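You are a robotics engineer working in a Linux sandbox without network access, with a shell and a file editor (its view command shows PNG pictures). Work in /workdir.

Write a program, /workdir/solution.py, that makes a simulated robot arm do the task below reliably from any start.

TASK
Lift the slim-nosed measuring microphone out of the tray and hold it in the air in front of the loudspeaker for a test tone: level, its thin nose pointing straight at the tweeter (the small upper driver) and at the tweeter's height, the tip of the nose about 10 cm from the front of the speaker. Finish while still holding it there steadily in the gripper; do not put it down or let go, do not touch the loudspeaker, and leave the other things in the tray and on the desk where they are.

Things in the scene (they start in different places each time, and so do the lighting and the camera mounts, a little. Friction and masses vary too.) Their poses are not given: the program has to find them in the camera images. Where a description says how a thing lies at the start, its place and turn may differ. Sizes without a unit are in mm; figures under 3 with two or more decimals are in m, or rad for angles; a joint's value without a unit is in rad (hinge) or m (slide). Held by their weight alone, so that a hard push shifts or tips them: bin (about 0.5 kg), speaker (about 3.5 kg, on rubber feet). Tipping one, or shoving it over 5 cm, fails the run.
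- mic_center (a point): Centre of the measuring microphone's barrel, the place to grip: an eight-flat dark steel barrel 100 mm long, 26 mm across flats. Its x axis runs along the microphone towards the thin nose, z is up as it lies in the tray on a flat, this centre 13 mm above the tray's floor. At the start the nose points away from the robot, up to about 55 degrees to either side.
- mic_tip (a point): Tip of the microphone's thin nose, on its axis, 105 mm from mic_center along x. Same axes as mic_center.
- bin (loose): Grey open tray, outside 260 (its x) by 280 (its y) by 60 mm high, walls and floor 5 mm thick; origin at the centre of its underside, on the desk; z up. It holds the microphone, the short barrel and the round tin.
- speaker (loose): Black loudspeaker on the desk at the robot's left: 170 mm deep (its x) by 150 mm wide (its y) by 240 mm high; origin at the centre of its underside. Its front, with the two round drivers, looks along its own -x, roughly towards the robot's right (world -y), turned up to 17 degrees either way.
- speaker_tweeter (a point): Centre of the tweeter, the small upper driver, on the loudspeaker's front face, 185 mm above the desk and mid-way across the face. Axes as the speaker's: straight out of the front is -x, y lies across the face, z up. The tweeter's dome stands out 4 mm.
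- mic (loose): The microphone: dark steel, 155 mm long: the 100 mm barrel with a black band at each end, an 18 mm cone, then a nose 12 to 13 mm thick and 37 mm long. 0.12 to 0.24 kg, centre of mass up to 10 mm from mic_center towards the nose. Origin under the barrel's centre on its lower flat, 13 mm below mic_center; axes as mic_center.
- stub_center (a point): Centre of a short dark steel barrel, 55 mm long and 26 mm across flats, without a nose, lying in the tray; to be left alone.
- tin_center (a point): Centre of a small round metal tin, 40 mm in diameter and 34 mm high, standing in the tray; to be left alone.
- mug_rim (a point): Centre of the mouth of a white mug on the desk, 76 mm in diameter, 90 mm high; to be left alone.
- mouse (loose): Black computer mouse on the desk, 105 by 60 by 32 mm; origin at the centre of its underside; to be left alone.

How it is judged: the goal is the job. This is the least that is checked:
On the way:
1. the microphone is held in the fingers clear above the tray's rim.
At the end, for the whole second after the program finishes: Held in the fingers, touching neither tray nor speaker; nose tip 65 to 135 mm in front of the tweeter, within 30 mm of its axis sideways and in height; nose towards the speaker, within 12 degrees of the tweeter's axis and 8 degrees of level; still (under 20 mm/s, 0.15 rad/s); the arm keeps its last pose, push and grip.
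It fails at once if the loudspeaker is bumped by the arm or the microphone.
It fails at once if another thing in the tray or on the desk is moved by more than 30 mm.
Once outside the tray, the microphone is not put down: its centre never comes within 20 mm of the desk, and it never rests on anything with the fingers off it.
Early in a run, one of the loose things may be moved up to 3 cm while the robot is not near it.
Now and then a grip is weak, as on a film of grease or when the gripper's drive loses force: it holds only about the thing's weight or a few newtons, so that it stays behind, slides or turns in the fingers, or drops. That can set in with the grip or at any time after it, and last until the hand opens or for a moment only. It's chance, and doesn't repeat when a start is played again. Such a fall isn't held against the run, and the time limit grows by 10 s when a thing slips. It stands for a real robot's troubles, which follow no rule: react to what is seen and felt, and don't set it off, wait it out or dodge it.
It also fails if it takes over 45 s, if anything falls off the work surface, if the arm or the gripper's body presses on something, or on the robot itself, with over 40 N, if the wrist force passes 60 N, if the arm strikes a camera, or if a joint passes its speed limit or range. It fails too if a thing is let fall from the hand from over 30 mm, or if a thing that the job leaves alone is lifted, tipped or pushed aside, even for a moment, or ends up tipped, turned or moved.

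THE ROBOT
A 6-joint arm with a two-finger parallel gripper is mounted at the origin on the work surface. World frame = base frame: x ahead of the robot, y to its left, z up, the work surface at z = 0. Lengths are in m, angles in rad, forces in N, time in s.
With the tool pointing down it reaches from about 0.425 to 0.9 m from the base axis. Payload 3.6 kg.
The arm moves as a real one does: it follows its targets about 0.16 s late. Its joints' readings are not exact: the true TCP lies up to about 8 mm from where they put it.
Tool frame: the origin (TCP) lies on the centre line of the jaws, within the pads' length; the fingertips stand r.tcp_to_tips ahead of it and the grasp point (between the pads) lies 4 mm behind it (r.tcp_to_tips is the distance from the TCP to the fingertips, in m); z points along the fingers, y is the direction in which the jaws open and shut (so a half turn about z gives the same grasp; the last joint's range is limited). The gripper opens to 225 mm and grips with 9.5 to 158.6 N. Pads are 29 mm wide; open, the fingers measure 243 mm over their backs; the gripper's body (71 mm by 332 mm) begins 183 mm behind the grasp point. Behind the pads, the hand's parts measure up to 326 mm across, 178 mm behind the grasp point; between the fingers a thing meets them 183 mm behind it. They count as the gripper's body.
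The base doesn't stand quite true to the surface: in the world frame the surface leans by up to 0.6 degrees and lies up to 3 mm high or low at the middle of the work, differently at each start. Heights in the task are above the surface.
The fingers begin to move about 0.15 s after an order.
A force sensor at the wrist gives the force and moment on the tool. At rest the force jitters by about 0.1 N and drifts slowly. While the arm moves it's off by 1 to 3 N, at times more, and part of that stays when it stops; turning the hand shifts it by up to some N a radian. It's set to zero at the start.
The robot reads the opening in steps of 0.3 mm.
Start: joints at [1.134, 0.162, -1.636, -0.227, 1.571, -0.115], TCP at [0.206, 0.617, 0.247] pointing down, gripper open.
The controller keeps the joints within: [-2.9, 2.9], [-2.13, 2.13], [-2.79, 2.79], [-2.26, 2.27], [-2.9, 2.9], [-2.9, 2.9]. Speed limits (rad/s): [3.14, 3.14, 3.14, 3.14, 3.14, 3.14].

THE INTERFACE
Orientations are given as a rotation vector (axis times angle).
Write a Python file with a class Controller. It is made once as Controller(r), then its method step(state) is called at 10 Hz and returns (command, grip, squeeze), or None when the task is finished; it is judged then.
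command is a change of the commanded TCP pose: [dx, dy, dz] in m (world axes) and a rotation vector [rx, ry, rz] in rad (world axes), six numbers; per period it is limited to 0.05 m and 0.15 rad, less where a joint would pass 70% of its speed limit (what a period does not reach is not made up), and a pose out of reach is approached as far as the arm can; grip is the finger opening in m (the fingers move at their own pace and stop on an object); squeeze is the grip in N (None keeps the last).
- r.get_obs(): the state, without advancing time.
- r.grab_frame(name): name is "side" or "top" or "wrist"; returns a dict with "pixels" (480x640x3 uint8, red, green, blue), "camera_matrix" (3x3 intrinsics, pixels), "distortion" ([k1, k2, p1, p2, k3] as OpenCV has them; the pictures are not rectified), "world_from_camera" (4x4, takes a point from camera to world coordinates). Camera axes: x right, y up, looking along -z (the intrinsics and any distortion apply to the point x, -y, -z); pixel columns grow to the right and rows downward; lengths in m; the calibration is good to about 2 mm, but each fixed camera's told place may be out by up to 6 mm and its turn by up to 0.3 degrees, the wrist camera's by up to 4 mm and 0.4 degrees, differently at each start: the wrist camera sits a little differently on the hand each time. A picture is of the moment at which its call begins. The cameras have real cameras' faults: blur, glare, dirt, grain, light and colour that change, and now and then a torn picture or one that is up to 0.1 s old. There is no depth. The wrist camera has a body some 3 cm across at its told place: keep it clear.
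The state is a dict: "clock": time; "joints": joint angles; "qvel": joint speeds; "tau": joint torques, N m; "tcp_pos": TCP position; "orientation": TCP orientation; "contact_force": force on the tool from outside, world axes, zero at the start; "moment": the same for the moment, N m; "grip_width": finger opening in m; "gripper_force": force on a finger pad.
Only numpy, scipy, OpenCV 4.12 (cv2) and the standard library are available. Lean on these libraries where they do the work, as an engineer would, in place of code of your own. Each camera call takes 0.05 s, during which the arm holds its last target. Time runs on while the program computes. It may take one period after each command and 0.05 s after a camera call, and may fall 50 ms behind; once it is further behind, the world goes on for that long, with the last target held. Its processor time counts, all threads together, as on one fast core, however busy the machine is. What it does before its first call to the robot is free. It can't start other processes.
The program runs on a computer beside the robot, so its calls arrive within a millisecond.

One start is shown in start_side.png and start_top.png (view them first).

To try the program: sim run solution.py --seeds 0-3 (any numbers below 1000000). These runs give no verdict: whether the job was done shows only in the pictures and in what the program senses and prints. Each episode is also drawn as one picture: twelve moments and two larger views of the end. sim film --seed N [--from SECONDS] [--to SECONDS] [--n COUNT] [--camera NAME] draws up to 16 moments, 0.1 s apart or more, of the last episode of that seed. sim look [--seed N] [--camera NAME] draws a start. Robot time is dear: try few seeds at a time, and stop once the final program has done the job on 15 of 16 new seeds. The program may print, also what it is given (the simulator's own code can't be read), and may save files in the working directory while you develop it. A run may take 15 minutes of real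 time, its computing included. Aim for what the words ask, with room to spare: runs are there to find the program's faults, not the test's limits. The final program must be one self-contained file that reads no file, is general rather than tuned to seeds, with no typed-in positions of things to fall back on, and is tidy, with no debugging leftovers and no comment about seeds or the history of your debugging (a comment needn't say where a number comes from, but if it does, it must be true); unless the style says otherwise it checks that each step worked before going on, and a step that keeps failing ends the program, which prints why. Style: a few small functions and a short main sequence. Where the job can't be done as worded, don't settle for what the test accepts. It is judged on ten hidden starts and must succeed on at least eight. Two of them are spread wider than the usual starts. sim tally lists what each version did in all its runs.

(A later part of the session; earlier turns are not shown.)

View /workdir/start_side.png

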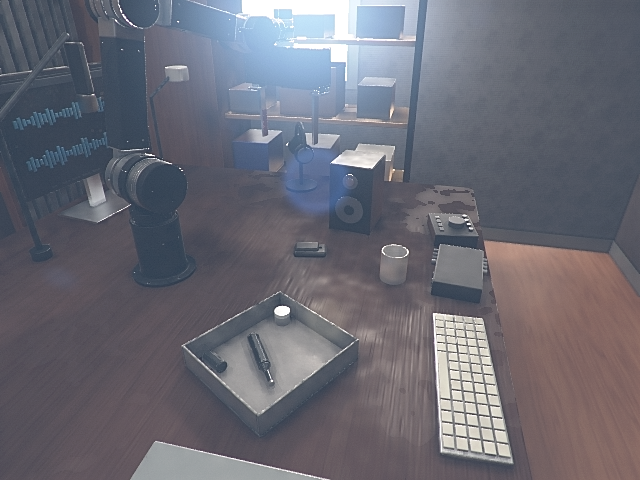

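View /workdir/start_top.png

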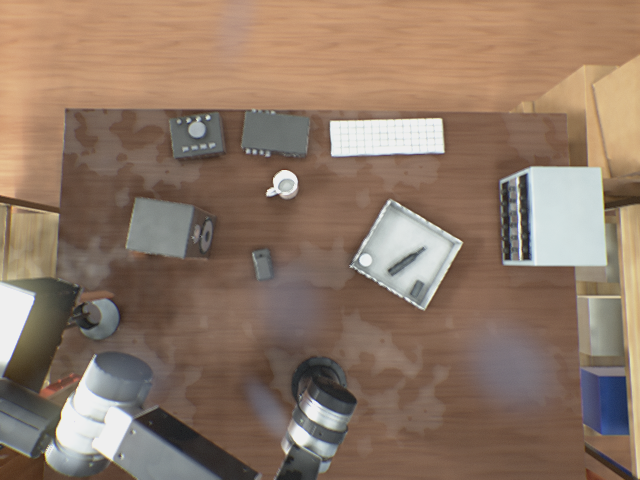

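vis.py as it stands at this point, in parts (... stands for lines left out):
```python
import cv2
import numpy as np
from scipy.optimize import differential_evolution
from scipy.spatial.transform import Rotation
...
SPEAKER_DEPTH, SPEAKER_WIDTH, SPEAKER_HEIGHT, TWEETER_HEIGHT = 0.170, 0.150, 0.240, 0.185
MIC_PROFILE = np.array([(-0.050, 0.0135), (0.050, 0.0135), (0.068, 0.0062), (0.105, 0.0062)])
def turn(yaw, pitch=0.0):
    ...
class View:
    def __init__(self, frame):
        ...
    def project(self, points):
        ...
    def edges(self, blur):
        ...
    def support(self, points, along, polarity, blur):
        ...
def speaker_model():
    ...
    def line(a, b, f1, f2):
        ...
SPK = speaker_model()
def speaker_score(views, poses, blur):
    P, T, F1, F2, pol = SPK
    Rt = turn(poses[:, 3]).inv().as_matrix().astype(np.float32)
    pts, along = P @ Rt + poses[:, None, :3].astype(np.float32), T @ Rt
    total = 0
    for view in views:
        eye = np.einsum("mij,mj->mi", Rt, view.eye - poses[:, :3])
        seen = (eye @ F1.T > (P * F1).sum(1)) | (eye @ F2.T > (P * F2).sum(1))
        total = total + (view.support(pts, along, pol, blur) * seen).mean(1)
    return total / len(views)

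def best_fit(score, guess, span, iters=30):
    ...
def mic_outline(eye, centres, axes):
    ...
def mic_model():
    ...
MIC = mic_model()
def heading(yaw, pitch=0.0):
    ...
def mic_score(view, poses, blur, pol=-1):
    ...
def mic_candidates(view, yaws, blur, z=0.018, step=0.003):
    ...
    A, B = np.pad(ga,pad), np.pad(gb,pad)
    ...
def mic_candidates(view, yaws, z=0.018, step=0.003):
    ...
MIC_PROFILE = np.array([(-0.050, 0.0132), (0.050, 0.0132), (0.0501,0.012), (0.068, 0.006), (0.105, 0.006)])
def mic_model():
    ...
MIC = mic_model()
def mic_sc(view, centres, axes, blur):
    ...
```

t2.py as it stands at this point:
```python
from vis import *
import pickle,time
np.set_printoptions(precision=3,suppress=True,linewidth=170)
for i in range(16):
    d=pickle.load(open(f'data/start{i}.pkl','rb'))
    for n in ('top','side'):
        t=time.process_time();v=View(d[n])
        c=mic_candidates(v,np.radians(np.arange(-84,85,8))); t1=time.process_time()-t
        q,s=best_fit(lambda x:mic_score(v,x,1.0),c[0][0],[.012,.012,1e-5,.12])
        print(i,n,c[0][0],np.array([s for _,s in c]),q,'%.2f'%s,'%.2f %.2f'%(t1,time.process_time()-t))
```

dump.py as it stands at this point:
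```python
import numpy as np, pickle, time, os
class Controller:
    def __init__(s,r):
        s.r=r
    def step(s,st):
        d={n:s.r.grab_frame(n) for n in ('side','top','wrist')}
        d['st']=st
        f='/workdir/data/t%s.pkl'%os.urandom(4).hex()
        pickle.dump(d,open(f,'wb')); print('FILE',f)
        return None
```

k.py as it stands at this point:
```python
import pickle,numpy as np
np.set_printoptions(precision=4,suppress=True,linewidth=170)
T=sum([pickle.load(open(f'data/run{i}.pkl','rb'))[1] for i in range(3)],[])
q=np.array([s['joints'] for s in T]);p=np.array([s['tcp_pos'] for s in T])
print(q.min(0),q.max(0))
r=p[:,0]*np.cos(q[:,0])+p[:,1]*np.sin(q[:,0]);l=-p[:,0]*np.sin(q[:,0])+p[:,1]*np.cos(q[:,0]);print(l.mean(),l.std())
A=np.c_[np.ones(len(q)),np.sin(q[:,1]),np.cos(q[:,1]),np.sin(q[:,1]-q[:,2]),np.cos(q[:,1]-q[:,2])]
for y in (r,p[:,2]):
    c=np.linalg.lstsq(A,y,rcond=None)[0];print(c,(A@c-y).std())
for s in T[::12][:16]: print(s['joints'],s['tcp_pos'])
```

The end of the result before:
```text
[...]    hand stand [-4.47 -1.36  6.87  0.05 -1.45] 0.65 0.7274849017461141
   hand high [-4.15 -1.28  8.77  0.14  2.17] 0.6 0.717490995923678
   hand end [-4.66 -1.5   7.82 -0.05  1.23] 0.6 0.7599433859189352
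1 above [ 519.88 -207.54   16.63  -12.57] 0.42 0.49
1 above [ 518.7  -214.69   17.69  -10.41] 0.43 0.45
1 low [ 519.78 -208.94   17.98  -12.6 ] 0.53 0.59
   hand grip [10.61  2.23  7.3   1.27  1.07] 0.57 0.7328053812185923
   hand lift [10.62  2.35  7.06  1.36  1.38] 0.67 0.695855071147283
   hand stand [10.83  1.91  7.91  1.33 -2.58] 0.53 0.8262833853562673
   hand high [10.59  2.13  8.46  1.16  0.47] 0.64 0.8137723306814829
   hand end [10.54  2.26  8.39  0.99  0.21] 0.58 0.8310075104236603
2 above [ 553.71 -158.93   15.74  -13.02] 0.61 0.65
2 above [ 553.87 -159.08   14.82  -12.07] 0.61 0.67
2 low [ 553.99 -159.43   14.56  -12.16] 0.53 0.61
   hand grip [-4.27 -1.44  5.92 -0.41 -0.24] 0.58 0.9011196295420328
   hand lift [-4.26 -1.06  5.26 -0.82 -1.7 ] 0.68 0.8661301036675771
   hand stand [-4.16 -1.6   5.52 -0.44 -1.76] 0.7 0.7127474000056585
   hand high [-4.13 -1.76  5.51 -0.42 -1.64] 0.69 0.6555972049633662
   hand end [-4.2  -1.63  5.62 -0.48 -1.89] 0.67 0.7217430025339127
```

```bash
cd /workdir; cat > solution.py <<'E'
"""Lift the measuring microphone out of the tray and hold it in front of the tweeter.

Things are found by fitting edge models to the pictures. The hand always points down, with
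the wrist camera on the side of the microphone's nose. A pose is [x, y, z, yaw].
"""
import cv2
import numpy as np
from scipy.optimize import differential_evolution
from scipy.spatial.transform import Rotation

cv2.setNumThreads(1)

PERIOD = 0.1
SPEAKER_DEPTH, SPEAKER_WIDTH, SPEAKER_HEIGHT = 0.170, 0.150, 0.240
TWEETER_HEIGHT, TEST_GAP = 0.185, 0.100
MIC_RADIUS, MIC_TIP, TRAY_FLOOR = 0.013, 0.105, 0.005
MIC_PROFILE = np.array([(-0.050, 0.013), (0.050, 0.013), (0.068, 0.006), (MIC_TIP, 0.006)])  # x, radius
HAND_HALF_LENGTH = 0.166
TRAVEL_Z, SEARCH_Z, CARRY_Z, HOVER_Z = 0.32, 0.22, 0.20, 0.075
WIDE_OPEN, SQUEEZE, LIGHT_SQUEEZE = 0.12, 60.0, 9.5
GRIPS = ((0.004, 0.052), (0.004, 0.046), (0.022, 0.042), (-0.018, 0.042))  # place along the barrel, opening
MIN_SPEAKER_SCORE, MIN_MIC_SCORE = 0.25, 0.35


class Failure(Exception):
    """The job cannot go on."""


class BadGrip(Exception):
    """The microphone has to be gripped anew."""


# ---------------------------------------------------------------- geometry

def turn(yaw):
    return Rotation.from_rotvec(np.multiply.outer(yaw, [0, 0, 1]))


def direction(yaw, pitch=0.0):
    return np.stack([np.cos(yaw) * np.cos(pitch), np.sin(yaw) * np.cos(pitch), np.sin(pitch) + 0 * yaw], -1)


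def to_polar(pose):
    """Radius, bearing, height and the yaw from the bearing, kept within the last joint's range."""
    bearing = np.arctan2(pose[1], pose[0])
    twist = (pose[3] - bearing + 3.3) % (2 * np.pi) - 3.3
    return np.array([np.hypot(pose[0], pose[1]), bearing, pose[2], np.clip(twist, -2.95, 2.62)])


def from_polar(rows):
    radius, bearing, z, twist = rows.T
    return np.c_[radius * np.cos(bearing), radius * np.sin(bearing), z, bearing + twist]


def at_height(pose, z):
    return np.r_[pose[:2], z, pose[3]]


def near_speaker(pose, speaker):
    """Whether the hand or the microphone's nose would come too near the speaker at this pose."""
    ends = [(0, HAND_HALF_LENGTH, 0), (0, -HAND_HALF_LENGTH, 0), (MIC_TIP, 0, 0)]
    points = turn(pose[3]).apply(np.linspace(0, ends, 8).reshape(-1, 3)) + pose[:3]
    x, y, _ = turn(-speaker[3]).apply(points - speaker[:3]).T
    outside = np.maximum(abs(x - SPEAKER_DEPTH / 2) - SPEAKER_DEPTH / 2, abs(y) - SPEAKER_WIDTH / 2)
    return outside.min() < 0.05


# ---------------------------------------------------------------- vision

class View:
    """One picture with its calibration."""

    def __init__(self, frame):
        self.frame = frame
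        self.eye = frame["world_from_camera"][:3, 3]
        self.axes = frame["world_from_camera"][:3, :3] * [1, -1, -1]
        self.image = np.sqrt(frame["pixels"].astype(np.float32) + 4)
        self.edge_maps = {}

    def project(self, points):
        """Pixel columns and rows; cv2.projectPoints is too slow for this many points."""
        x, y, z = ((points.reshape(-1, 3) - self.eye) @ self.axes).T.astype(np.float32)
        x, y = np.clip([x, y] / np.maximum(z, 0.01), -1.2, 1.2)
        k1, k2, p1, p2, k3 = self.frame["distortion"].tolist()
        (fx, _, cx), (_, fy, cy), _ = self.frame["camera_matrix"].tolist()
        r2 = x * x + y * y
        radial = 1 + r2 * (k1 + r2 * (k2 + r2 * k3))
        u = fx * (x * radial + 2 * p1 * x * y + p2 * (r2 + 2 * x * x)) + cx
        v = fy * (y * radial + 2 * p2 * x * y + p1 * (r2 + 2 * y * y)) + cy
        return u.reshape(points.shape[:-1]), v.reshape(points.shape[:-1])

    def edges(self, blur):
        """Brightness gradient and doubled-angle colour edge direction, evened out for contrast and grain."""
        if blur not in self.edge_maps:
            smooth = cv2.GaussianBlur(self.image, (0, 0), blur)
            dx, dy = cv2.Sobel(smooth, -1, 1, 0), cv2.Sobel(smooth, -1, 0, 1)
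            gx, gy, xx, yy, xy = (cv2.transform(g, np.full((1, 3), 1 / 3))
                                  for g in (dx, dy, dx * dx, dy * dy, dx * dy))
            power = xx + yy
            power += 6 * np.median(power[::4, ::4]) + 0.3 * cv2.blur(power, (int(8 * blur) | 1,) * 2) + 1e-6
            size = np.sqrt(power)
            self.edge_maps[blur] = cv2.merge([gx / size, gy / size, (xx - yy) / power, 2 * xy / power])
        return self.edge_maps[blur]

    def support(self, points, tangents, polarity, blur):
        """How well the picture bears out each edge point (up to 1); polarity 0 lets either side be brighter."""
        u, v = self.project(points)
        u2, v2 = self.project(points + 0.002 * tangents)
        nx, ny = [v - v2, u2 - u] / (np.hypot(v - v2, u2 - u) + 1e-6)
        gx, gy, cos2, sin2 = cv2.split(cv2.remap(self.edges(blur), u, v, cv2.INTER_LINEAR))
        return np.where(polarity == 0, cos2 * (nx * nx - ny * ny) + sin2 * 2 * nx * ny,
                        polarity * (gx * nx + gy * ny))


def line(start, end, count):
    """Edge points as rows of position, tangent and polarity."""
    span = np.subtract(end, start)
    return [[*(start + span * (i + 0.5) / count), *(span / np.linalg.norm(span)), 0] for i in range(count)]


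def arc(x, z, radius, angles, polarity):
    """Edge points on a circle about an axis along x, the angles counted from the top."""
    return [[x, radius * np.sin(a), z + radius * np.cos(a), 0, np.cos(a), -np.sin(a), polarity] for a in angles]


def speaker_model():
    """Edges of the box and drivers, each with the normals of the faces it is seen on.

    The origin is under the middle of the front face, and x runs into the box.
    """
    d, w, h = SPEAKER_DEPTH, SPEAKER_WIDTH / 2, SPEAKER_HEIGHT
    front, top = [-1, 0, 0], [0, 0, 1]
    parts = [(line((x, -w, h), (x, w, h), 10), top + top) for x in (0, d)]
    parts.append((line((0, -w, 0.003), (0, w, 0.003), 10), front + front))
    for side in (1, -1):
        parts.append((line((0, side * w, h), (d, side * w, h), 10), top + top))
        parts.append((line((0, side * w, 0), (0, side * w, h), 10), front + [0, side, 0]))
    for z, radius, count, polarity in ((TWEETER_HEIGHT, 0.027, 10, -1), (0.083, 0.051, 16, -1), (0.083, 0.018, 6, 1)):
        parts.append((arc(-0.002, z, radius, np.arange(count) * 2 * np.pi / count, polarity), front + front))
    return np.array([row + faces for rows, faces in parts for row in rows])


def mic_model():
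    """Outline and cross edges (tail, shoulder, neck, bright cap), with z towards the camera."""
    rows = []
    for x0, r0, x1, r1, count in ((-0.050, 0.0132, 0.050, 0.0132, 10), (0.050, 0.012, 0.068, 0.006, 5),
                                  (0.068, 0.006, 0.098, 0.006, 6), (0.098, 0.0065, MIC_TIP, 0.0065, 3)):
        rows += line((x0, r0, 0), (x1, r1, 0), count) + line((x0, -r0, 0), (x1, -r1, 0), count)
    for x, radius, count, polarity in ((-0.050, 0.0133, 10, 0), (0.050, 0.0133, 6, 0), (0.068, 0.006, 3, 0),
                                       (0.098, 0.0065, 6, 1), (MIC_TIP, 0.0065, 5, 0)):
        rows += arc(x, 0, radius, np.linspace(-0.75, 0.75, count), polarity)
    return np.array(rows)


SPEAKER, MIC = speaker_model(), mic_model()


def speaker_score(views, poses, blur):
    points, tangents, polarity = SPEAKER[:, :3], SPEAKER[:, 3:6], SPEAKER[:, 6]
    basis = turn(-poses[:, 3]).as_matrix()
    scores = []
    for view in views:
        eye = np.einsum("mij,mj->mi", basis, view.eye - poses[:, :3])
        seen = np.any([eye @ n.T > (points * n).sum(1) for n in (SPEAKER[:, 7:10], SPEAKER[:, 10:])], 0)
        support = view.support(points @ basis + poses[:, None, :3], tangents @ basis, polarity, blur)
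        scores.append((support * seen).mean(1))
    return np.mean(scores, 0)


def mic_score(view, centres, axes, blur):
    side = np.cross(view.eye - centres, axes)
    side /= np.linalg.norm(side, axis=1, keepdims=True)
    basis = np.stack([axes, side, np.cross(axes, side)], 1)
    return view.support(centres[:, None] + MIC[:, :3] @ basis, MIC[:, 3:6] @ basis, MIC[:, 6], blur).mean(1)


def best_fit(score, guess, stages):
    """Maximise score(rows, blur) about a guess, in stages of (blur, half-widths of the search)."""
    for blur, span in stages:
        fit = differential_evolution(lambda x: -score(x.T, blur), np.c_[guess - span, guess + span], x0=guess,
                                     popsize=24, maxiter=35, tol=0.001, recombination=0.9, polish=False,
                                     vectorized=True, updating="deferred", rng=0)
        guess = fit.x
    return guess, -fit.fun


def fit_speaker(views, known):
    """Search the desk at the robot's left, or about the known pose, which stands unless the speaker has moved."""
    (x, y), reach = ((0.55, 0.40), 0.28) if known is None else (known[:2], 0.05)
    steps = np.arange(-reach, reach, 0.012 if known is None else 0.005)
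    grid = np.stack(np.meshgrid(x + steps, y + steps, 0.0, np.radians([72, 84, 96, 108])), -1).reshape(-1, 4)
    pose, score = best_fit(lambda p, blur: speaker_score(views, p, blur),
                           grid[speaker_score(views, grid, 2.0).argmax()], [(1.2, [0.02, 0.035, 0.014, 0.25])])
    if known is not None and speaker_score(views, known[None], 1.2)[0] > score - 0.06:
        return known, score
    return pose, score


def refine_speaker(wrist, pose):
    """Correct the speaker's place from the wrist picture, which shows the foot of its front face."""
    def score(places, blur):
        poses = np.c_[places, np.tile([0, pose[3]], (len(places), 1))]
        return speaker_score([wrist], poses, blur) - 100 * ((places - pose[:2]) ** 2).sum(1)
    place, _ = best_fit(score, pose[:2], [(2.0, [0.022, 0.022])])
    return np.r_[place, pose[2:]]


def mic_shape_match(view, x, y, yaws):
    """Correlation with the dark shape of a lying microphone, for each yaw and each cell of a ground grid."""
    ground = np.dstack([x, y, np.full_like(x, TRAY_FLOOR + MIC_RADIUS)])
    red = cv2.GaussianBlur(view.image[..., 0], (0, 0), 0.8)
    plan = cv2.remap(red, *view.project(ground), cv2.INTER_LINEAR, borderValue=float(np.median(red)))
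    a, b = np.mgrid[-32:33, -32:33] * (x[1, 0] - x[0, 0])
    maps = []
    for yaw in yaws:
        along, across = a * np.cos(yaw) + b * np.sin(yaw), abs(b * np.cos(yaw) - a * np.sin(yaw))
        outside = np.max([across - np.interp(along, *MIC_PROFILE.T), -0.05 - along, along - 0.098], 0)
        window = (outside < 0.014) / np.sum(outside < 0.014)
        shape = np.clip(outside / 0.004, -1, 1)
        shape -= np.sum(shape * window)
        variance = cv2.filter2D(plan * plan, -1, window) - cv2.filter2D(plan, -1, window) ** 2
        maps.append(cv2.filter2D(plan, -1, shape * window) / np.sqrt((variance + 0.1) * np.sum(shape ** 2 * window)))
    return np.array(maps)


def mic_candidates(views, count):
    """The likeliest poses of the lying microphone, best first; the views may disagree by a grid cell or so."""
    x, y = np.mgrid[0.25:0.88:0.004, -0.52:0.44:0.004]
    yaws = np.radians(np.arange(-180, 180, 8))
    match = np.sum([[cv2.dilate(m, None) for m in mic_shape_match(view, x, y, yaws)] for view in views], 0)
    best, poses = match.max(0), []
    for _ in range(count):
        i, j = np.unravel_index(best.argmax(), best.shape)
        poses.append(np.array([x[i, j], y[i, j], TRAY_FLOOR + MIC_RADIUS, yaws[match[:, i, j].argmax()]]))
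        best[np.hypot(x - x[i, j], y - y[i, j]) < 0.06] = -np.inf
    return poses


def fit_lying_mic(views, guesses):
    """The pose and score of the best fit, either way round, near any of the guesses."""
    def score(poses, blur):
        return np.mean([mic_score(view, poses[:, :3], direction(poses[:, 3]), blur) for view in views], 0)
    guesses = guesses + [np.r_[g[:3] + 0.03 * direction(g[3]), g[3] + np.pi] for g in guesses]
    fits = [best_fit(score, g, [(1.8, [0.02, 0.02, 0.009, 0.2])]) for g in guesses]
    return best_fit(score, max(fits, key=lambda fit: fit[1])[0], [(1.0, [0.006, 0.006, 0.006, 0.05])])


def fit_held_mic(wrist, hand, guess):
    """The microphone's [x, y, z, yaw, pitch] relative to the hand's pose, and the score."""
    def score(rows, blur):
        centres = hand[:3] + turn(hand[3]).apply(rows[:, :3])
        return mic_score(wrist, centres, direction(hand[3] + rows[:, 3], rows[:, 4]), blur)
    return best_fit(score, guess, [(2.0, [0.015, 0.006, 0.01, 0.03, 0.25]), (1.0, [0.004, 0.002, 0.006, 0.015, 0.12])])


# ---------------------------------------------------------------- the robot

class Controller:
    """The actions are generators that yield one change of the hand's pose per period."""

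    def __init__(self, r):
        self.r = r
        self.state = None
        self.opening, self.squeeze = WIDE_OPEN, SQUEEZE
        self.carrying = False
        self.speaker = None   # as the fixed cameras see it
        self.desk_z = None    # as felt through the tray's floor
        self.tray_spot = None  # the hand's pose at the first grip
        self.in_hand = None   # the microphone in the fingers, as seen at the grip
        self.mic_rise = 0.0   # height of its axis above the TCP
        self.actions = self.run()

    def step(self, state):
        self.state = state
        try:
            dx, dy, dz, dyaw = next(self.actions)
        except StopIteration:
            print("Holding the microphone in front of the tweeter.")
            return None
        except Failure as why:
            print("Giving up:", why)
            return None
        return [dx, dy, dz, 0.0, 0.0, dyaw], self.opening, self.squeeze

    def run(self):
        yield from self.locate_speaker()
        spot = self.guess_mic([])
        yield from self.move(at_height(self.hand(), TRAVEL_Z))
        yield from self.move(at_height(spot, TRAVEL_Z), speed=0.45)
        missed = 0
        for _ in range(6):
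            try:
                yield from self.find_mic()
                if not (yield from self.grip(*GRIPS[missed % len(GRIPS)])):
                    missed += 1
                    raise BadGrip("the fingers did not get hold of the barrel")
                yield from self.lift()
                yield from self.aim()
                return
            except BadGrip as why:
                print(f"{self.state['clock']:.1f} s: {why}; starting again")
                yield from self.empty_hand()
        raise Failure("no grip on the microphone lasted")

    # ---- sensing

    def hand(self):
        ahead = Rotation.from_rotvec(self.state["orientation"]).apply([1, 0, 0])
        return np.r_[self.state["tcp_pos"], np.arctan2(ahead[1], ahead[0])]

    def look(self, *cameras):
        return [View(self.r.grab_frame(camera)) for camera in cameras]

    def barrel_in_fingers(self):
        return abs(self.state["grip_width"] - 2 * MIC_RADIUS) < 0.004

    def locate_speaker(self):
        for _ in range(4):
            pose, score = fit_speaker(self.look("side", "top"), self.speaker)
            yield from self.wait(1)
            if score > MIN_SPEAKER_SCORE:
                self.speaker = pose
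                return
        raise Failure("the speaker cannot be seen")

    def guess_mic(self, searched):
        """The likeliest place by the fixed cameras that is away from those already searched."""
        for pose in mic_candidates(self.look("side", "top"), 8):
            if all(np.hypot(*(pose - old)[:2]) > 0.05 for old in searched) and not near_speaker(pose, self.speaker):
                return pose
        raise Failure("no place is left to look for the microphone")

    def check_grip(self):
        """Raise BadGrip unless one of a few pictures shows the microphone level and where it was gripped."""
        for _ in range(3):
            seen, score = fit_held_mic(*self.look("wrist"), self.hand(), self.in_hand)
            shift = abs(seen[:3] - self.in_hand[:3])
            yield from self.wait(1)
            if score > MIN_MIC_SCORE and np.all(shift < [0.003, 0.003, 0.005]) and abs(seen[4]) < np.radians(4.5):
                return
        raise BadGrip("the microphone has moved in the fingers")

    # ---- motion

    def send(self, change):
        yield change
        if self.carrying and not (self.barrel_in_fingers() and self.state["gripper_force"] > SQUEEZE / 3):
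            raise BadGrip("the grip has given way")

    def wait(self, periods):
        for _ in range(periods):
            yield from self.send(np.zeros(4))

    def move(self, goal, speed=0.35):
        """Go from rest to rest, swinging about the base."""
        start, end = to_polar(self.hand()), to_polar(goal)
        legs = np.diff(from_polar(np.linspace(start, end, 10)), axis=0)
        seconds = max(np.linalg.norm(legs[:, :3], axis=1).sum() / speed, abs(legs[:, 3].sum()) / 1.2)
        share = (1 - np.cos(np.linspace(0, np.pi, 4 + int(seconds * np.pi / 2 / PERIOD)))) / 2
        for change in np.diff(from_polar(start + np.outer(share, end - start)), axis=0):
            yield from self.send(change)
        yield from self.wait(4)
        if np.linalg.norm((self.hand() - goal)[:3]) > 0.02:
            raise Failure(f"the hand cannot reach {goal[:3].round(3)}")

    def lower(self, z, speed, limit=5.0):
        """Go down to z, or until pushed back with more than the limit; return whether that happened."""
        target, rest = self.hand()[2], self.state["contact_force"][2]
        while target > z:
            target -= speed * PERIOD
            yield from self.send([0, 0, -speed * PERIOD, 0])
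            if self.state["contact_force"][2] - rest > limit:
                yield from self.send([0, 0, self.hand()[2] - target, 0])
                return True
        return False

    # ---- the job

    def find_mic(self):
        """Search with the wrist camera, starting where the hand is; end hovering over the microphone."""
        searched = []
        for _ in range(4):
            yield from self.move(at_height(self.hand(), SEARCH_Z))
            wrist = self.look("wrist")
            self.mic, score = fit_lying_mic(wrist, mic_candidates(wrist, 3))
            yield from self.wait(1)
            if score > MIN_MIC_SCORE and not near_speaker(self.mic, self.speaker):
                yield from self.move(at_height(self.mic, 0.14))
                yield from self.move(at_height(self.mic, HOVER_Z))
                self.mic, score = fit_lying_mic(self.look("wrist", "wrist"), [self.mic])
                if score > MIN_MIC_SCORE:
                    return
            searched.append(self.hand())
            yield from self.move(at_height(self.hand(), TRAVEL_Z))
            yield from self.move(at_height(self.guess_mic(searched), TRAVEL_Z))
        raise Failure("the microphone cannot be seen anywhere that the hand can safely go")

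    def grip(self, along, opening):
        """Feel for the floor beside the barrel and close just above it; return whether the barrel is held."""
        pose = np.r_[self.mic[:3] + along * direction(self.mic[3]), self.mic[3]]
        self.opening = opening
        yield from self.move(at_height(pose, HOVER_Z))
        if (yield from self.lower(0.026, 0.022)) or not (yield from self.lower(-0.008, 0.010)):
            return False
        floor = self.hand()[2] - self.r.tcp_to_tips
        yield from self.send([0, 0, 0.004, 0])
        yield from self.wait(1)
        self.opening = 0.0
        yield from self.wait(7)
        if not self.barrel_in_fingers():
            return False
        self.mic_rise = floor + MIC_RADIUS - self.hand()[2]
        if self.tray_spot is None:
            self.tray_spot, self.desk_z = self.hand(), floor - TRAY_FLOOR
        guess = np.array([-along, 0, self.mic_rise, 0, 0])
        fits = [fit_held_mic(wrist, self.hand(), guess) for wrist in self.look("wrist", "wrist", "wrist")]
        self.in_hand = np.median([seen for seen, _ in fits], 0)
        return np.median([score for _, score in fits]) > MIN_MIC_SCORE

    def lift(self):
        self.carrying = True
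        yield from self.move(at_height(self.hand(), 0.04), speed=0.15)
        yield from self.move(at_height(self.hand(), CARRY_Z), speed=0.25)
        yield from self.check_grip()

    def test_pose(self, speaker):
        """The hand's pose that puts the nose on the tweeter's axis, TEST_GAP away."""
        centre = speaker[:3] - (TEST_GAP + MIC_TIP) * direction(speaker[3])
        place = centre - turn(speaker[3]).apply(self.in_hand[:3])
        return np.r_[place[:2], self.desk_z + TWEETER_HEIGHT - self.mic_rise, speaker[3]]

    def aim(self):
        """Carry the microphone to the speaker, then look and correct until it is in place."""
        yield from self.locate_speaker()
        goal = self.test_pose(self.speaker)
        for _ in range(5):
            yield from self.move(goal, speed=0.28)
            yield from self.locate_speaker()
            goal = self.test_pose(refine_speaker(*self.look("wrist"), self.speaker))
            yield from self.check_grip()
            if np.linalg.norm((goal - self.hand())[:3]) < 0.006:
                return
        raise Failure("the speaker's place does not settle")

    def empty_hand(self):
        """Lay the microphone back in the tray if it is still in the fingers, and open them."""
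        was_carrying, self.carrying = self.carrying, False
        yield from self.wait(4)
        if was_carrying and self.state["grip_width"] > 0.008:
            yield from self.set_down()
        self.opening, self.squeeze = GRIPS[0][1] if self.hand()[2] < HOVER_Z else WIDE_OPEN, SQUEEZE
        yield from self.wait(5)
        yield from self.move(at_height(self.hand(), SEARCH_Z))

    def set_down(self):
        """Lower until it touches, then ease the grip so that a tilted microphone is pressed level."""
        if np.hypot(*(self.hand() - self.tray_spot)[:2]) > 0.03:
            yield from self.move(at_height(self.hand(), SEARCH_Z))
            yield from self.move(at_height(self.tray_spot, SEARCH_Z))
        yield from self.move(at_height(self.hand(), min(self.hand()[2], 0.13)))
        if (yield from self.lower(self.tray_spot[2] + 0.003, 0.03)):
            self.squeeze = LIGHT_SQUEEZE
            yield from self.wait(3)
            yield from self.lower(self.tray_spot[2] + 0.003, 0.03, limit=15.0)
E
cat > harness.txt <<'E'

import pickle, os, time
np.set_printoptions(precision=4,suppress=True,linewidth=200)
_C=Controller; LOG=[]; TR=[]
def _wrap(name):
    f=globals()[name]
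    def g(*a,**k):
        t=time.process_time(); o=f(*a,**k)
        print('%.1f'%TR[-1]['clock'],name,o if name!='mic_candidates' else o[0],'cpu %.2f'%(time.process_time()-t)); return o
    globals()[name]=g
for _n in ('fit_speaker','refine_speaker','mic_candidates','fit_lying_mic','fit_held_mic'): _wrap(_n)
class Controller(_C):
    def look(s,*c):
        o=_C.look(s,*c)
        for n,v in zip(c,o): LOG.append((s.state['clock'],n,s.state,v.frame))
        return o
    def step(s,st):
        TR.append(st); o=_C.step(s,st)
        if o is None or st['clock']>44 and len(TR)%20==0:
            print('END',st['clock'],s.hand(),s.desk_z,s.mic_rise,st['grip_width'],st['gripper_force'])
            for n in ('wrist','side','top'): o is None and s.look(n)
            f='/workdir/data/t%s.pkl'%os.urandom(4).hex(); pickle.dump((LOG,TR),open(f,'wb')); print('FILE',f)
        return o
E
cat > t5.py <<'E'
from solution import *
import pickle,time
np.set_printoptions(precision=3,suppress=True,linewidth=170)
for i in range(16):
    d=pickle.load(open(f'data/start{i}.pkl','rb'));V=[View(d['side']),View(d['top'])]
    t=time.process_time();s=fit_speaker(V,None);t1=time.process_time();print(i,s,mic_candidates(V,1),'%.1f %.1f'%(t1-t,time.process_time()-t1))
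for i in range(3):
    log,tr=pickle.load(open(f'data/run{i}.pkl','rb'))
    for t,n,s,f in log:
        if t in('above','low'):
            v=[View(f)];t0=time.process_time();c=mic_candidates(v,3);print(i,t,c[0],fit_lying_mic(v,c),'false',fit_lying_mic(v,c[1:])[1],time.process_time()-t0)
E
python3 t5.py
```

```text
0 (array([0.516, 0.426, 0.007, 1.501]), np.float64(0.6922740303527783)) [array([ 0.458, -0.168,  0.018,  0.209])] 3.1 1.3
1 (array([ 0.458,  0.376, -0.011,  1.425]), np.float64(0.6904690052546999)) [array([ 0.77 , -0.136,  0.018,  1.606])] 2.2 1.2
2 (array([0.59 , 0.35 , 0.002, 1.378]), np.float64(0.6032701430285313)) [array([ 0.562, -0.172,  0.018, -0.209])] 1.8 0.9
3 (array([ 0.517,  0.389, -0.009,  1.456]), np.float64(0.7084244758109836)) [array([ 0.506, -0.156,  0.018, -0.349])] 1.8 1.0
4 (array([0.546, 0.378, 0.005, 1.616]), np.float64(0.6875766299108006)) [array([ 0.566, -0.22 ,  0.018, -0.908])] 2.4 1.1
5 (array([0.422, 0.309, 0.005, 1.298]), np.float64(0.6534828624468955)) [array([ 0.486, -0.092,  0.018, -0.349])] 2.1 1.1
6 (array([0.454, 0.381, 0.003, 1.565]), np.float64(0.5135212752411106)) [array([ 0.522, -0.076,  0.018, -0.209])] 2.0 1.0
7 (array([0.527, 0.416, 0.007, 1.867]), np.float64(0.7025414681350247)) [array([ 0.442, -0.216,  0.018,  0.349])] 2.1 1.1
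8 (array([ 0.466,  0.425, -0.007,  1.632]), np.float64(0.6872770142029313)) [array([ 0.418, -0.136,  0.018, -0.209])] 2.0 0.9
9 (array([0.403, 0.353, 0.001, 1.706]), np.float64(0.4881721728609181)) [array([ 0.586, -0.132,  0.018,  0.628])] 2.2 1.1
10 (array([0.459, 0.389, 0.013, 1.82 ]), np.float64(0.7113017317126779)) [array([ 0.47 , -0.312,  0.018, -0.349])] 2.8 1.3
11 (array([ 0.493,  0.384, -0.   ,  1.603]), np.float64(0.4862169334258943)) [array([ 0.446, -0.264,  0.018,  1.885])] 1.9 1.1
12 (array([ 0.57 ,  0.37 , -0.002,  1.377]), np.float64(0.6152867243953926)) [array([ 0.562, -0.252,  0.018, -0.908])] 2.2 1.2
13 (array([0.433, 0.422, 0.005, 1.545]), np.float64(0.532458244377802)) [array([ 0.482, -0.032,  0.018, -0.768])] 2.1 1.0
14 (array([ 0.397,  0.368, -0.012,  1.459]), np.float64(0.6226132858302627)) [array([ 0.518, -0.164,  0.018,  0.07 ])] 2.1 1.1
15 (array([ 0.451,  0.352, -0.003,  1.824]), np.float64(0.6363445515287858)) [array([ 0.442, -0.224,  0.018, -0.489])] 2.1 1.1
0 above [ 0.45  -0.164  0.018  0.209] (array([ 0.453, -0.157,  0.019,  0.215]), np.float64(0.5503555402362671)) false 0.24670859465765999 1.8112832310000044
0 above [ 0.45  -0.168  0.018  0.209] (array([ 0.454, -0.157,  0.02 ,  0.211]), np.float64(0.5967669084381598)) false 0.3466835501185881 2.0422186949999954
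0 low [ 0.45  -0.164  0.018  0.209] (array([ 0.453, -0.158,  0.02 ,  0.209]), np.float64(0.626104202408057)) false 0.2957829281625051 2.525649254000001
1 above [ 0.594 -0.08   0.018 -3.002] (array([ 0.596, -0.071,  0.025, -2.994]), np.float64(0.3903731542866295)) false 0.34789964862433503 2.109189046999994
1 above [ 0.598 -0.076  0.018 -3.002] (array([ 0.509, -0.215,  0.032, -0.215]), np.float64(0.3650151461195678)) false 0.3650151461195678 2.1180053109999974
1 low [ 0.598 -0.072  0.018 -2.862] (array([ 0.52 , -0.209,  0.018, -0.218]), np.float64(0.5964693801764113)) false 0.5964693801764113 1.8225237870000086
2 above [ 0.55  -0.168  0.018 -0.209] (array([ 0.554, -0.159,  0.015, -0.226]), np.float64(0.6093569747530497)) false 0.4299702773419901 1.9284455620000074
2 above [ 0.55  -0.168  0.018 -0.209] (array([ 0.554, -0.159,  0.015, -0.213]), np.float64(0.6373654258174773)) false 0.43836420954754335 2.545837949999992
2 low [ 0.594 -0.184  0.018  2.862] (array([ 0.554, -0.159,  0.014, -0.214]), np.float64(0.592648620215746)) false 0.592648620215746 2.0094075009999983
```

```bash
cd /workdir; cat > t6.py <<'E'
from solution import *
import solution as S
import pickle,time
np.set_printoptions(precision=2,suppress=True,linewidth=170)
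idx=np.cumsum([0,10,10,5,5,6,6,3,3,10,6,3,6,5])
def groups(view,p):
    c,a=p[None,:3],direction(p[None,3]);side=np.cross(view.eye-c,a);side/=np.linalg.norm(side);B=np.stack([a,side,np.cross(a,side)],1)
    s=view.support(c[:,None]+MIC[:,:3]@B,MIC[:,3:6]@B,MIC[:,6],1.0)[0]
    return np.array([s[i:j].mean() for i,j in zip(idx,idx[1:])])
ims=[]
for i in range(3):
    log,tr=pickle.load(open(f'data/run{i}.pkl','rb'))
    t,n,s,f=log[2]; v=View(f); im=(v.image**2)[...,::-1].clip(0,255).astype(np.uint8).copy(); im=(v.image*16)[...,::-1].clip(0,255).astype(np.uint8).copy()
    for g in mic_candidates([v],6):
        p,sc=fit_lying_mic([v],[g]);print(i,g,p*100,round(sc,2),groups(v,p))
        for u,w in zip(*v.project(turn(p[3]).apply(MIC[:,:3])+p[:3])): cv2.circle(im,(int(u),int(w)),1,(0,255,0),-1)
    ims.append(im)
cv2.imwrite('pics/z.png',np.hstack(ims))
E
python3 t6.py
```

View /workdir/pics/z.png

```text
0 [ 0.45 -0.16  0.02  0.21] [ 45.29 -15.66   1.91  21.47] 0.55 [ 0.85  0.84  0.74  0.4   0.62  0.75 -0.11 -0.04  0.85 -0.18  0.14  0.76  0.04]
0 [ 0.62 -0.15  0.02 -1.75] [  62.74  -15.31    0.33 -180.8 ] 0.21 [ 0.28  0.53  0.36  0.57  0.04  0.69  0.02  0.86 -0.11 -0.26 -0.03  0.09 -0.19]
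0 [ 0.61 -0.21  0.02 -1.75] [ 58.91 -22.69   0.44 133.36] 0.25 [ 0.    0.56  0.28  0.59  0.7   0.68  0.67  0.89 -0.02 -0.32 -0.19 -0.03 -0.16]
0 [ 0.57 -0.05  0.02  2.86] [ 58.48  -2.84   0.37 295.53] 0.47 [ 0.55  0.84  0.45  0.43  0.66  0.71  0.72  0.77  0.86 -0.34 -0.24  0.16 -0.19]
0 [ 0.51 -0.16  0.02 -2.86] [  50.7   -14.82    2.46 -304.62] 0.34 [ 0.48  0.57  0.29  0.61  0.02  0.74 -0.06  0.27  0.44 -0.33 -0.13  0.15  0.7 ]
0 [ 0.36 -0.05  0.02  1.47] [ 35.64  -4.09   2.7  452.97] 0.32 [ 0.46  0.87 -0.03 -0.03 -0.18 -0.15 -0.24  0.13  0.7   0.4   0.03  0.79 -0.05]
1 [ 0.59 -0.08  0.02 -3.  ] [  59.58   -7.08    2.48 -299.43] 0.39 [ 0.45  0.78  0.09  0.55  0.12  0.73  0.25  0.84  0.84 -0.24 -0.01  0.01 -0.08]
1 [ 0.66 -0.23  0.02  1.75] [ 65.94 -21.13   2.3  166.81] 0.25 [ 0.29  0.62  0.25  0.62  0.44  0.67  0.57  0.86 -0.16 -0.34 -0.09  0.06 -0.32]
1 [ 0.53 -0.09  0.02 -3.  ] [50.23 -8.56  2.24 18.42] 0.35 [ 0.81  0.69  0.57  0.12  0.77  0.08  0.88  0.11  0.17 -0.21 -0.06  0.07 -0.03]
1 [ 0.66 -0.3   0.02  1.61] [ 67.36 -28.98   1.76 170.42] 0.35 [ 0.26  0.77  0.25  0.41  0.75  0.06  0.77  0.17  0.73 -0.28 -0.21  0.02  0.17]
1 [ 0.49 -0.22  0.02 -0.21] [ 50.98 -21.37   3.29 -22.45] 0.34 [ 0.77  0.25  0.37  0.77  0.73  0.59  0.66  0.49  0.24 -0.33 -0.35  0.06 -0.09]
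1 [ 0.65 -0.17  0.02 -1.47] [ 66.03 -19.87   0.9  166.93] 0.25 [ 0.27  0.58  0.32  0.61  0.47  0.68  0.6   0.84 -0.08 -0.35 -0.36  0.11 -0.26]
2 [ 0.55 -0.17  0.02 -0.21] [ 55.37 -15.89   1.55 -22.61] 0.61 [ 0.87  0.87  0.85  0.62  0.52  0.73  0.61 -0.24  0.86 -0.23 -0.08  0.85  0.42]
2 [ 0.61 -0.18  0.02  3.  ] [ 60.75 -18.7    0.63 297.7 ] 0.43 [ 0.52  0.48  0.36  0.49  0.54  0.83  0.02  0.71  0.67 -0.39 -0.36  0.44  0.6 ]
2 [ 0.57  0.01  0.02 -3.  ] [  59.14    2.22    2.06 -313.44] 0.33 [ 0.55  0.68  0.19  0.53  0.19  0.68  0.07  0.8  -0.01 -0.25  0.01  0.28  0.46]
2 [ 0.63  0.02  0.02 -3.  ] [  63.18    2.06    2.97 -313.27] 0.39 [ 0.32  0.71  0.32  0.61  0.27  0.71  0.02  0.86  0.82 -0.21 -0.08  0.04 -0.03]
2 [ 0.46 -0.25  0.02  0.07] [ 44.66 -26.31   1.8   -0.89] 0.33 [ 0.09  0.38  0.23  0.72  0.8   0.72  0.67  0.87  0.75 -0.42 -0.29 -0.02 -0.28]
2 [ 0.41  0.21  0.02 -0.35] [ 45.36  19.97   2.77 270.13] 0.11 [-0.1   0.    0.14  0.    0.03  0.    0.    0.    0.76  0.2   0.    0.    0.  ]
```

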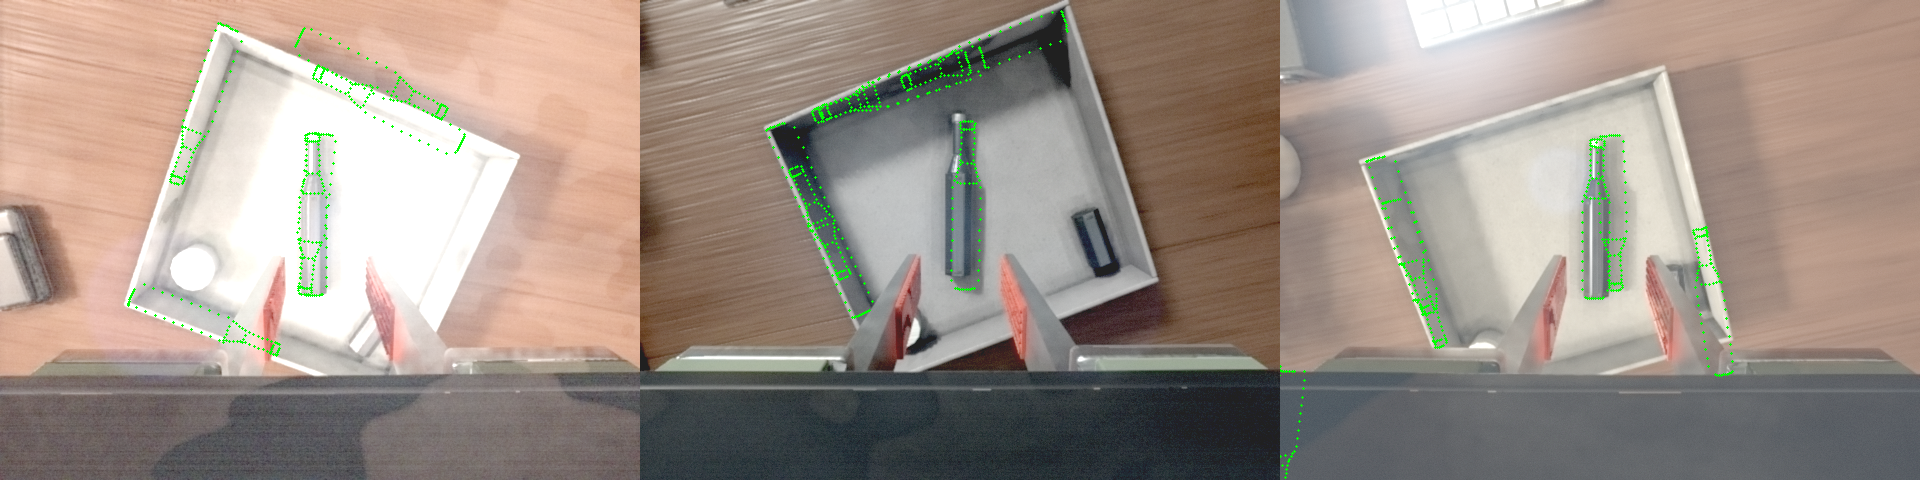

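```bash
cd /workdir; cat > ed.py <<'E'
import re
s=open('solution.py').read()
def between(a,b,new):
    global s
    i=s.index(a);j=s.index(b,i);s=s[:i]+new+s[j:]
between('    def edges(self, blur):','    def support(','''    def edges(self, blur):
        if blur not in self.edge_maps:
            self.edge_maps[blur] = edge_map(self.image, blur)
        return self.edge_maps[blur]

''')
s=s.replace('''class View:
''','''def edge_map(image, blur):
    """Brightness gradient and doubled-angle colour edge direction, evened out for contrast and grain."""
    smooth = cv2.GaussianBlur(image, (0, 0), blur)
    dx, dy = cv2.Sobel(smooth, -1, 1, 0), cv2.Sobel(smooth, -1, 0, 1)
    gx, gy, xx, yy, xy = (cv2.transform(g, np.full((1, 3), 1 / 3)) for g in (dx, dy, dx * dx, dy * dy, dx * dy))
    power = xx + yy
    grain = np.median(power[power > 0][::7])
    power += 6 * grain + 0.3 * cv2.blur(power, (int(8 * blur) | 1,) * 2)
    size = np.sqrt(power)
    return cv2.merge([gx / size, gy / size, (xx - yy) / power, 2 * xy / power])


class View:
''')
between('def mic_model():','def speaker_score','''def mic_model():
    """The parts that must all be seen, with z towards the camera: both sides, the tail, and the bright cap."""
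    outline = ((-0.050, 0.0132, 0.050, 0.0132, 8), (0.050, 0.012, 0.068, 0.006, 3), (0.068, 0.006, MIC_TIP, 0.0062, 6))
    parts = [[row for x0, r0, x1, r1, count in outline for row in line((x0, side * r0, 0), (x1, side * r1, 0), count)]
             for side in (1, -1)]
    across = np.linspace(-0.75, 0.75, 5)
    parts.append(arc(-0.050, 0, 0.0133, across, 0))
    parts.append(arc(0.098, 0, 0.0065, across, 1) + arc(MIC_TIP, 0, 0.0065, across[1:-1], 0))
    return [np.array(part) for part in parts]


SPEAKER, MIC_PARTS = speaker_model(), mic_model()
MIC = np.vstack(MIC_PARTS)


def all_parts(supports):
    """Geometric mean of the parts' support, so that one missing part spoils the score."""
    left, right, tail, cap = (np.maximum(s, 0) + 0.1 for s in supports)
    return (left * right * np.sqrt(tail * cap)) ** (1 / 3) - 0.1


''')
s=s.replace('''    return view.support(centres[:, None] + MIC[:, :3] @ basis, MIC[:, 3:6] @ basis, MIC[:, 6], blur).mean(1)
''','''    support = view.support(centres[:, None] + MIC[:, :3] @ basis, MIC[:, 3:6] @ basis, MIC[:, 6], blur)
    return all_parts(s.mean(1) for s in np.split(support, np.cumsum([len(p) for p in MIC_PARTS[:-1]]), axis=1))
''')
between('def mic_shape_match','def fit_lying_mic','''def mic_score_maps(view, x, y, yaws):
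    """The score of a lying microphone for each yaw and each cell of a ground grid, from a plan view."""
    cell, pad = x[0, 1] - x[0, 0], 55
    ground = np.dstack([x, y, np.full_like(x, TRAY_FLOOR + MIC_RADIUS)])
    plan = cv2.remap(view.image, *view.project(ground), cv2.INTER_LINEAR)
    gx, gy, cos2, sin2 = (np.pad(e, pad) for e in cv2.split(edge_map(plan, 1.0)))
    angles = np.arange(32, dtype=np.float32) * np.pi / 16
    response = ([cv2.dilate(cos2 * np.cos(2 * a) + sin2 * np.sin(2 * a), None) for a in angles],
                [cv2.dilate(gx * np.cos(a) + gy * np.sin(a), None) for a in angles])

    def part_map(part, yaw):
        corners = np.rint(turn(yaw).apply(part[:, :3]) / cell).astype(int) + pad
        normals = np.rint((yaw + np.arctan2(-part[:, 3], part[:, 4])) * 16 / np.pi).astype(int) % 32
        total = np.zeros(x.shape, np.float32)
        for (i, j, _), normal, polarity in zip(corners, normals, part[:, 6].astype(int)):
            total += response[polarity][normal][j:j + x.shape[0], i:i + x.shape[1]]
        return total / len(part)

    return [all_parts(part_map(part, yaw) for part in MIC_PARTS) for yaw in yaws]


def mic_candidates(views, count):
    """The likeliest poses of the lying microphone, best first; several views may disagree by a centimetre."""
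    x, y = np.meshgrid(np.arange(0.25, 0.88, 0.002), np.arange(-0.52, 0.44, 0.002))
    yaws = np.radians(np.arange(-180, 180, 5))
    slack = np.ones((6 * len(views) - 5,) * 2)
    match = np.mean([[cv2.dilate(m, slack) for m in mic_score_maps(view, x, y, yaws)] for view in views], 0)
    best, poses = match.max(0), []
    for _ in range(count):
        i, j = np.unravel_index(best.argmax(), best.shape)
        poses.append(np.array([x[i, j], y[i, j], TRAY_FLOOR + MIC_RADIUS, yaws[match[:, i, j].argmax()]]))
        DBG.append(best[i,j])
        best[np.hypot(x - x[i, j], y - y[i, j]) < 0.03] = -np.inf
    return poses
DBG=[]


''')
between('def fit_lying_mic','def fit_held_mic','''def fit_lying_mic(views, guesses):
    """The pose and score of the best fit near any of the guesses."""
    def score(poses, blur):
        return np.mean([mic_score(view, poses[:, :3], direction(poses[:, 3]), blur) for view in views], 0)
    stages = [(1.6, [0.009, 0.009, 0.009, 0.1]), (1.0, [0.004, 0.004, 0.006, 0.04])]
    return max((best_fit(score, guess, stages) for guess in guesses), key=lambda fit: fit[1])


''')
s=re.sub(r'MIC_PROFILE = .*\n','',s)
open('solution.py','w').write(s)
E
python3 ed.py; cat > t5.py <<'E'
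from solution import *
import pickle,time
np.set_printoptions(precision=3,suppress=True,linewidth=170)
for i in range(16):
    d=pickle.load(open(f'data/start{i}.pkl','rb'));V=[View(d['side']),View(d['top'])]
    t1=time.process_time();c=mic_candidates(V,4);print(i,c[0],np.array(DBG[-4:]),'%.1f'%(time.process_time()-t1))
for i in range(3):
    log,tr=pickle.load(open(f'data/run{i}.pkl','rb'))
    for t,n,s,f in log:
        if t in('above','low'):
            v=[View(f)];t0=time.process_time();c=mic_candidates(v,4);F=[fit_lying_mic(v,[g]) for g in c];print(i,t,c[0],np.array(DBG[-4:]),F[0][0],np.array([f[1] for f in F]),time.process_time()-t0)
        elif n=='wrist':
            R=Rotation.from_rotvec(s['orientation']).apply([1,0,0]);a,b=fit_held_mic(View(f),np.r_[s['tcp_pos'],np.arctan2(R[1],R[0])],np.array([.01*(i==1)-.003,0,.005,0,0]));print('    ',a*[1e3,1e3,1e3,57,57],round(b,2))
E
python3 t5.py
```

```text
0 [ 0.454 -0.168  0.018  0.175] [0.8   0.678 0.544 0.539] 2.8
1 [ 0.516 -0.216  0.018 -0.262] [0.739 0.628 0.607 0.565] 2.3
2 [ 0.556 -0.172  0.018 -0.175] [0.639 0.498 0.474 0.44 ] 2.5
3 [ 0.502 -0.152  0.018 -0.436] [0.774 0.625 0.534 0.518] 2.4
4 [ 0.566 -0.218  0.018 -0.873] [0.686 0.644 0.597 0.562] 2.5
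5 [ 0.482 -0.084  0.018 -0.436] [0.729 0.649 0.621 0.581] 2.6
6 [ 0.518 -0.074  0.018 -0.262] [0.659 0.576 0.481 0.469] 2.3
7 [ 0.436 -0.21   0.018  0.262] [0.791 0.66  0.523 0.521] 2.5
8 [ 0.414 -0.136  0.018 -0.262] [0.771 0.639 0.542 0.514] 2.8
9 [ 0.588 -0.128  0.018  0.611] [0.606 0.532 0.488 0.482] 2.7
10 [ 0.46  -0.302  0.018 -0.436] [0.659 0.574 0.525 0.515] 2.5
11 [ 0.436 -0.218  0.018 -1.222] [0.754 0.646 0.599 0.516] 2.3
12 [ 0.56  -0.248  0.018 -0.873] [0.753 0.675 0.557 0.551] 2.4
13 [ 0.48  -0.032  0.018 -0.698] [0.592 0.552 0.491 0.489] 2.5
14 [ 0.514 -0.16   0.018  0.   ] [0.788 0.673 0.64  0.562] 2.5
15 [ 0.444 -0.214  0.018 -0.524] [0.742 0.665 0.652 0.616] 2.3
0 above [ 0.45  -0.158  0.018  0.175] [0.743 0.642 0.588 0.551] [ 0.453 -0.157  0.018  0.215] [0.689 0.473 0.36  0.318] 1.6827673029999985
0 above [ 0.45  -0.158  0.018  0.175] [0.734 0.67  0.654 0.557] [ 0.453 -0.157  0.019  0.21 ] [0.733 0.36  0.434 0.345] 1.9325205549999964
0 low [ 0.45  -0.158  0.018  0.262] [0.725 0.635 0.635 0.584] [ 0.453 -0.158  0.02   0.21 ] [0.749 0.4   0.3   0.445] 1.818060789999997
     [-4.293 -1.108  6.329  0.018 -2.407] 0.55
     [-3.586 -0.629  4.526 -0.618 -8.37 ] 0.48
     [-4.188 -1.444  6.963  0.177 -2.432] 0.73
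     [ -2.144  -1.34    8.305   0.117 -11.07 ] 0.69
     [-4.541 -1.299  9.65   0.772  3.575] 0.65
1 above [ 0.516 -0.21   0.018 -0.175] [0.657 0.618 0.612 0.611] [ 0.52  -0.207  0.016 -0.222] [0.554 0.419 0.437 0.378] 2.4664286639999986
1 above [ 0.52  -0.204  0.018 -0.262] [0.665 0.626 0.59  0.579] [ 0.52  -0.208  0.017 -0.226] [0.579 0.398 0.254 0.399] 2.4676680970000007
1 low [ 0.402 -0.392  0.018  1.396] [0.736 0.717 0.683 0.636] [ 0.397 -0.39   0.019  1.353] [0.308 0.343 0.648 0.402] 2.430650695000004
     [10.781  2.     7.09   1.328 -0.694] 0.62
     [10.808  2.087  6.71   1.69  -0.8  ] 0.71
     [10.249  2.303  9.52   1.036  4.168] 0.63
     [10.4    2.214  9.692  1.13   4.162] 0.7
     [10.322  2.262  8.906  0.972  2.822] 0.65
2 above [ 0.552 -0.16   0.018 -0.175] [0.799 0.699 0.648 0.631] [ 0.554 -0.159  0.016 -0.207] [0.769 0.522 0.303 0.399] 2.487762025000002
2 above [ 0.552 -0.16   0.018 -0.175] [0.806 0.695 0.692 0.624] [ 0.554 -0.159  0.015 -0.211] [0.782 0.349 0.561 0.416] 1.8328666000000027
2 low [ 0.552 -0.16   0.018 -0.175] [0.683 0.66  0.597 0.593] [ 0.554 -0.159  0.014 -0.213] [0.711 0.357 0.34  0.378] 2.0417901369999925
     [-4.132 -1.631  4.258 -0.415 -4.421] 0.65
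     [-3.678 -1.093  4.803 -0.919 -6.266] 0.75
     [-4.116 -1.454  5.382 -0.51  -2.61 ] 0.78
     [-3.747 -1.858  4.941 -0.375 -5.146] 0.75
     [-3.894 -1.993  5.034 -0.185 -4.773] 0.74
```

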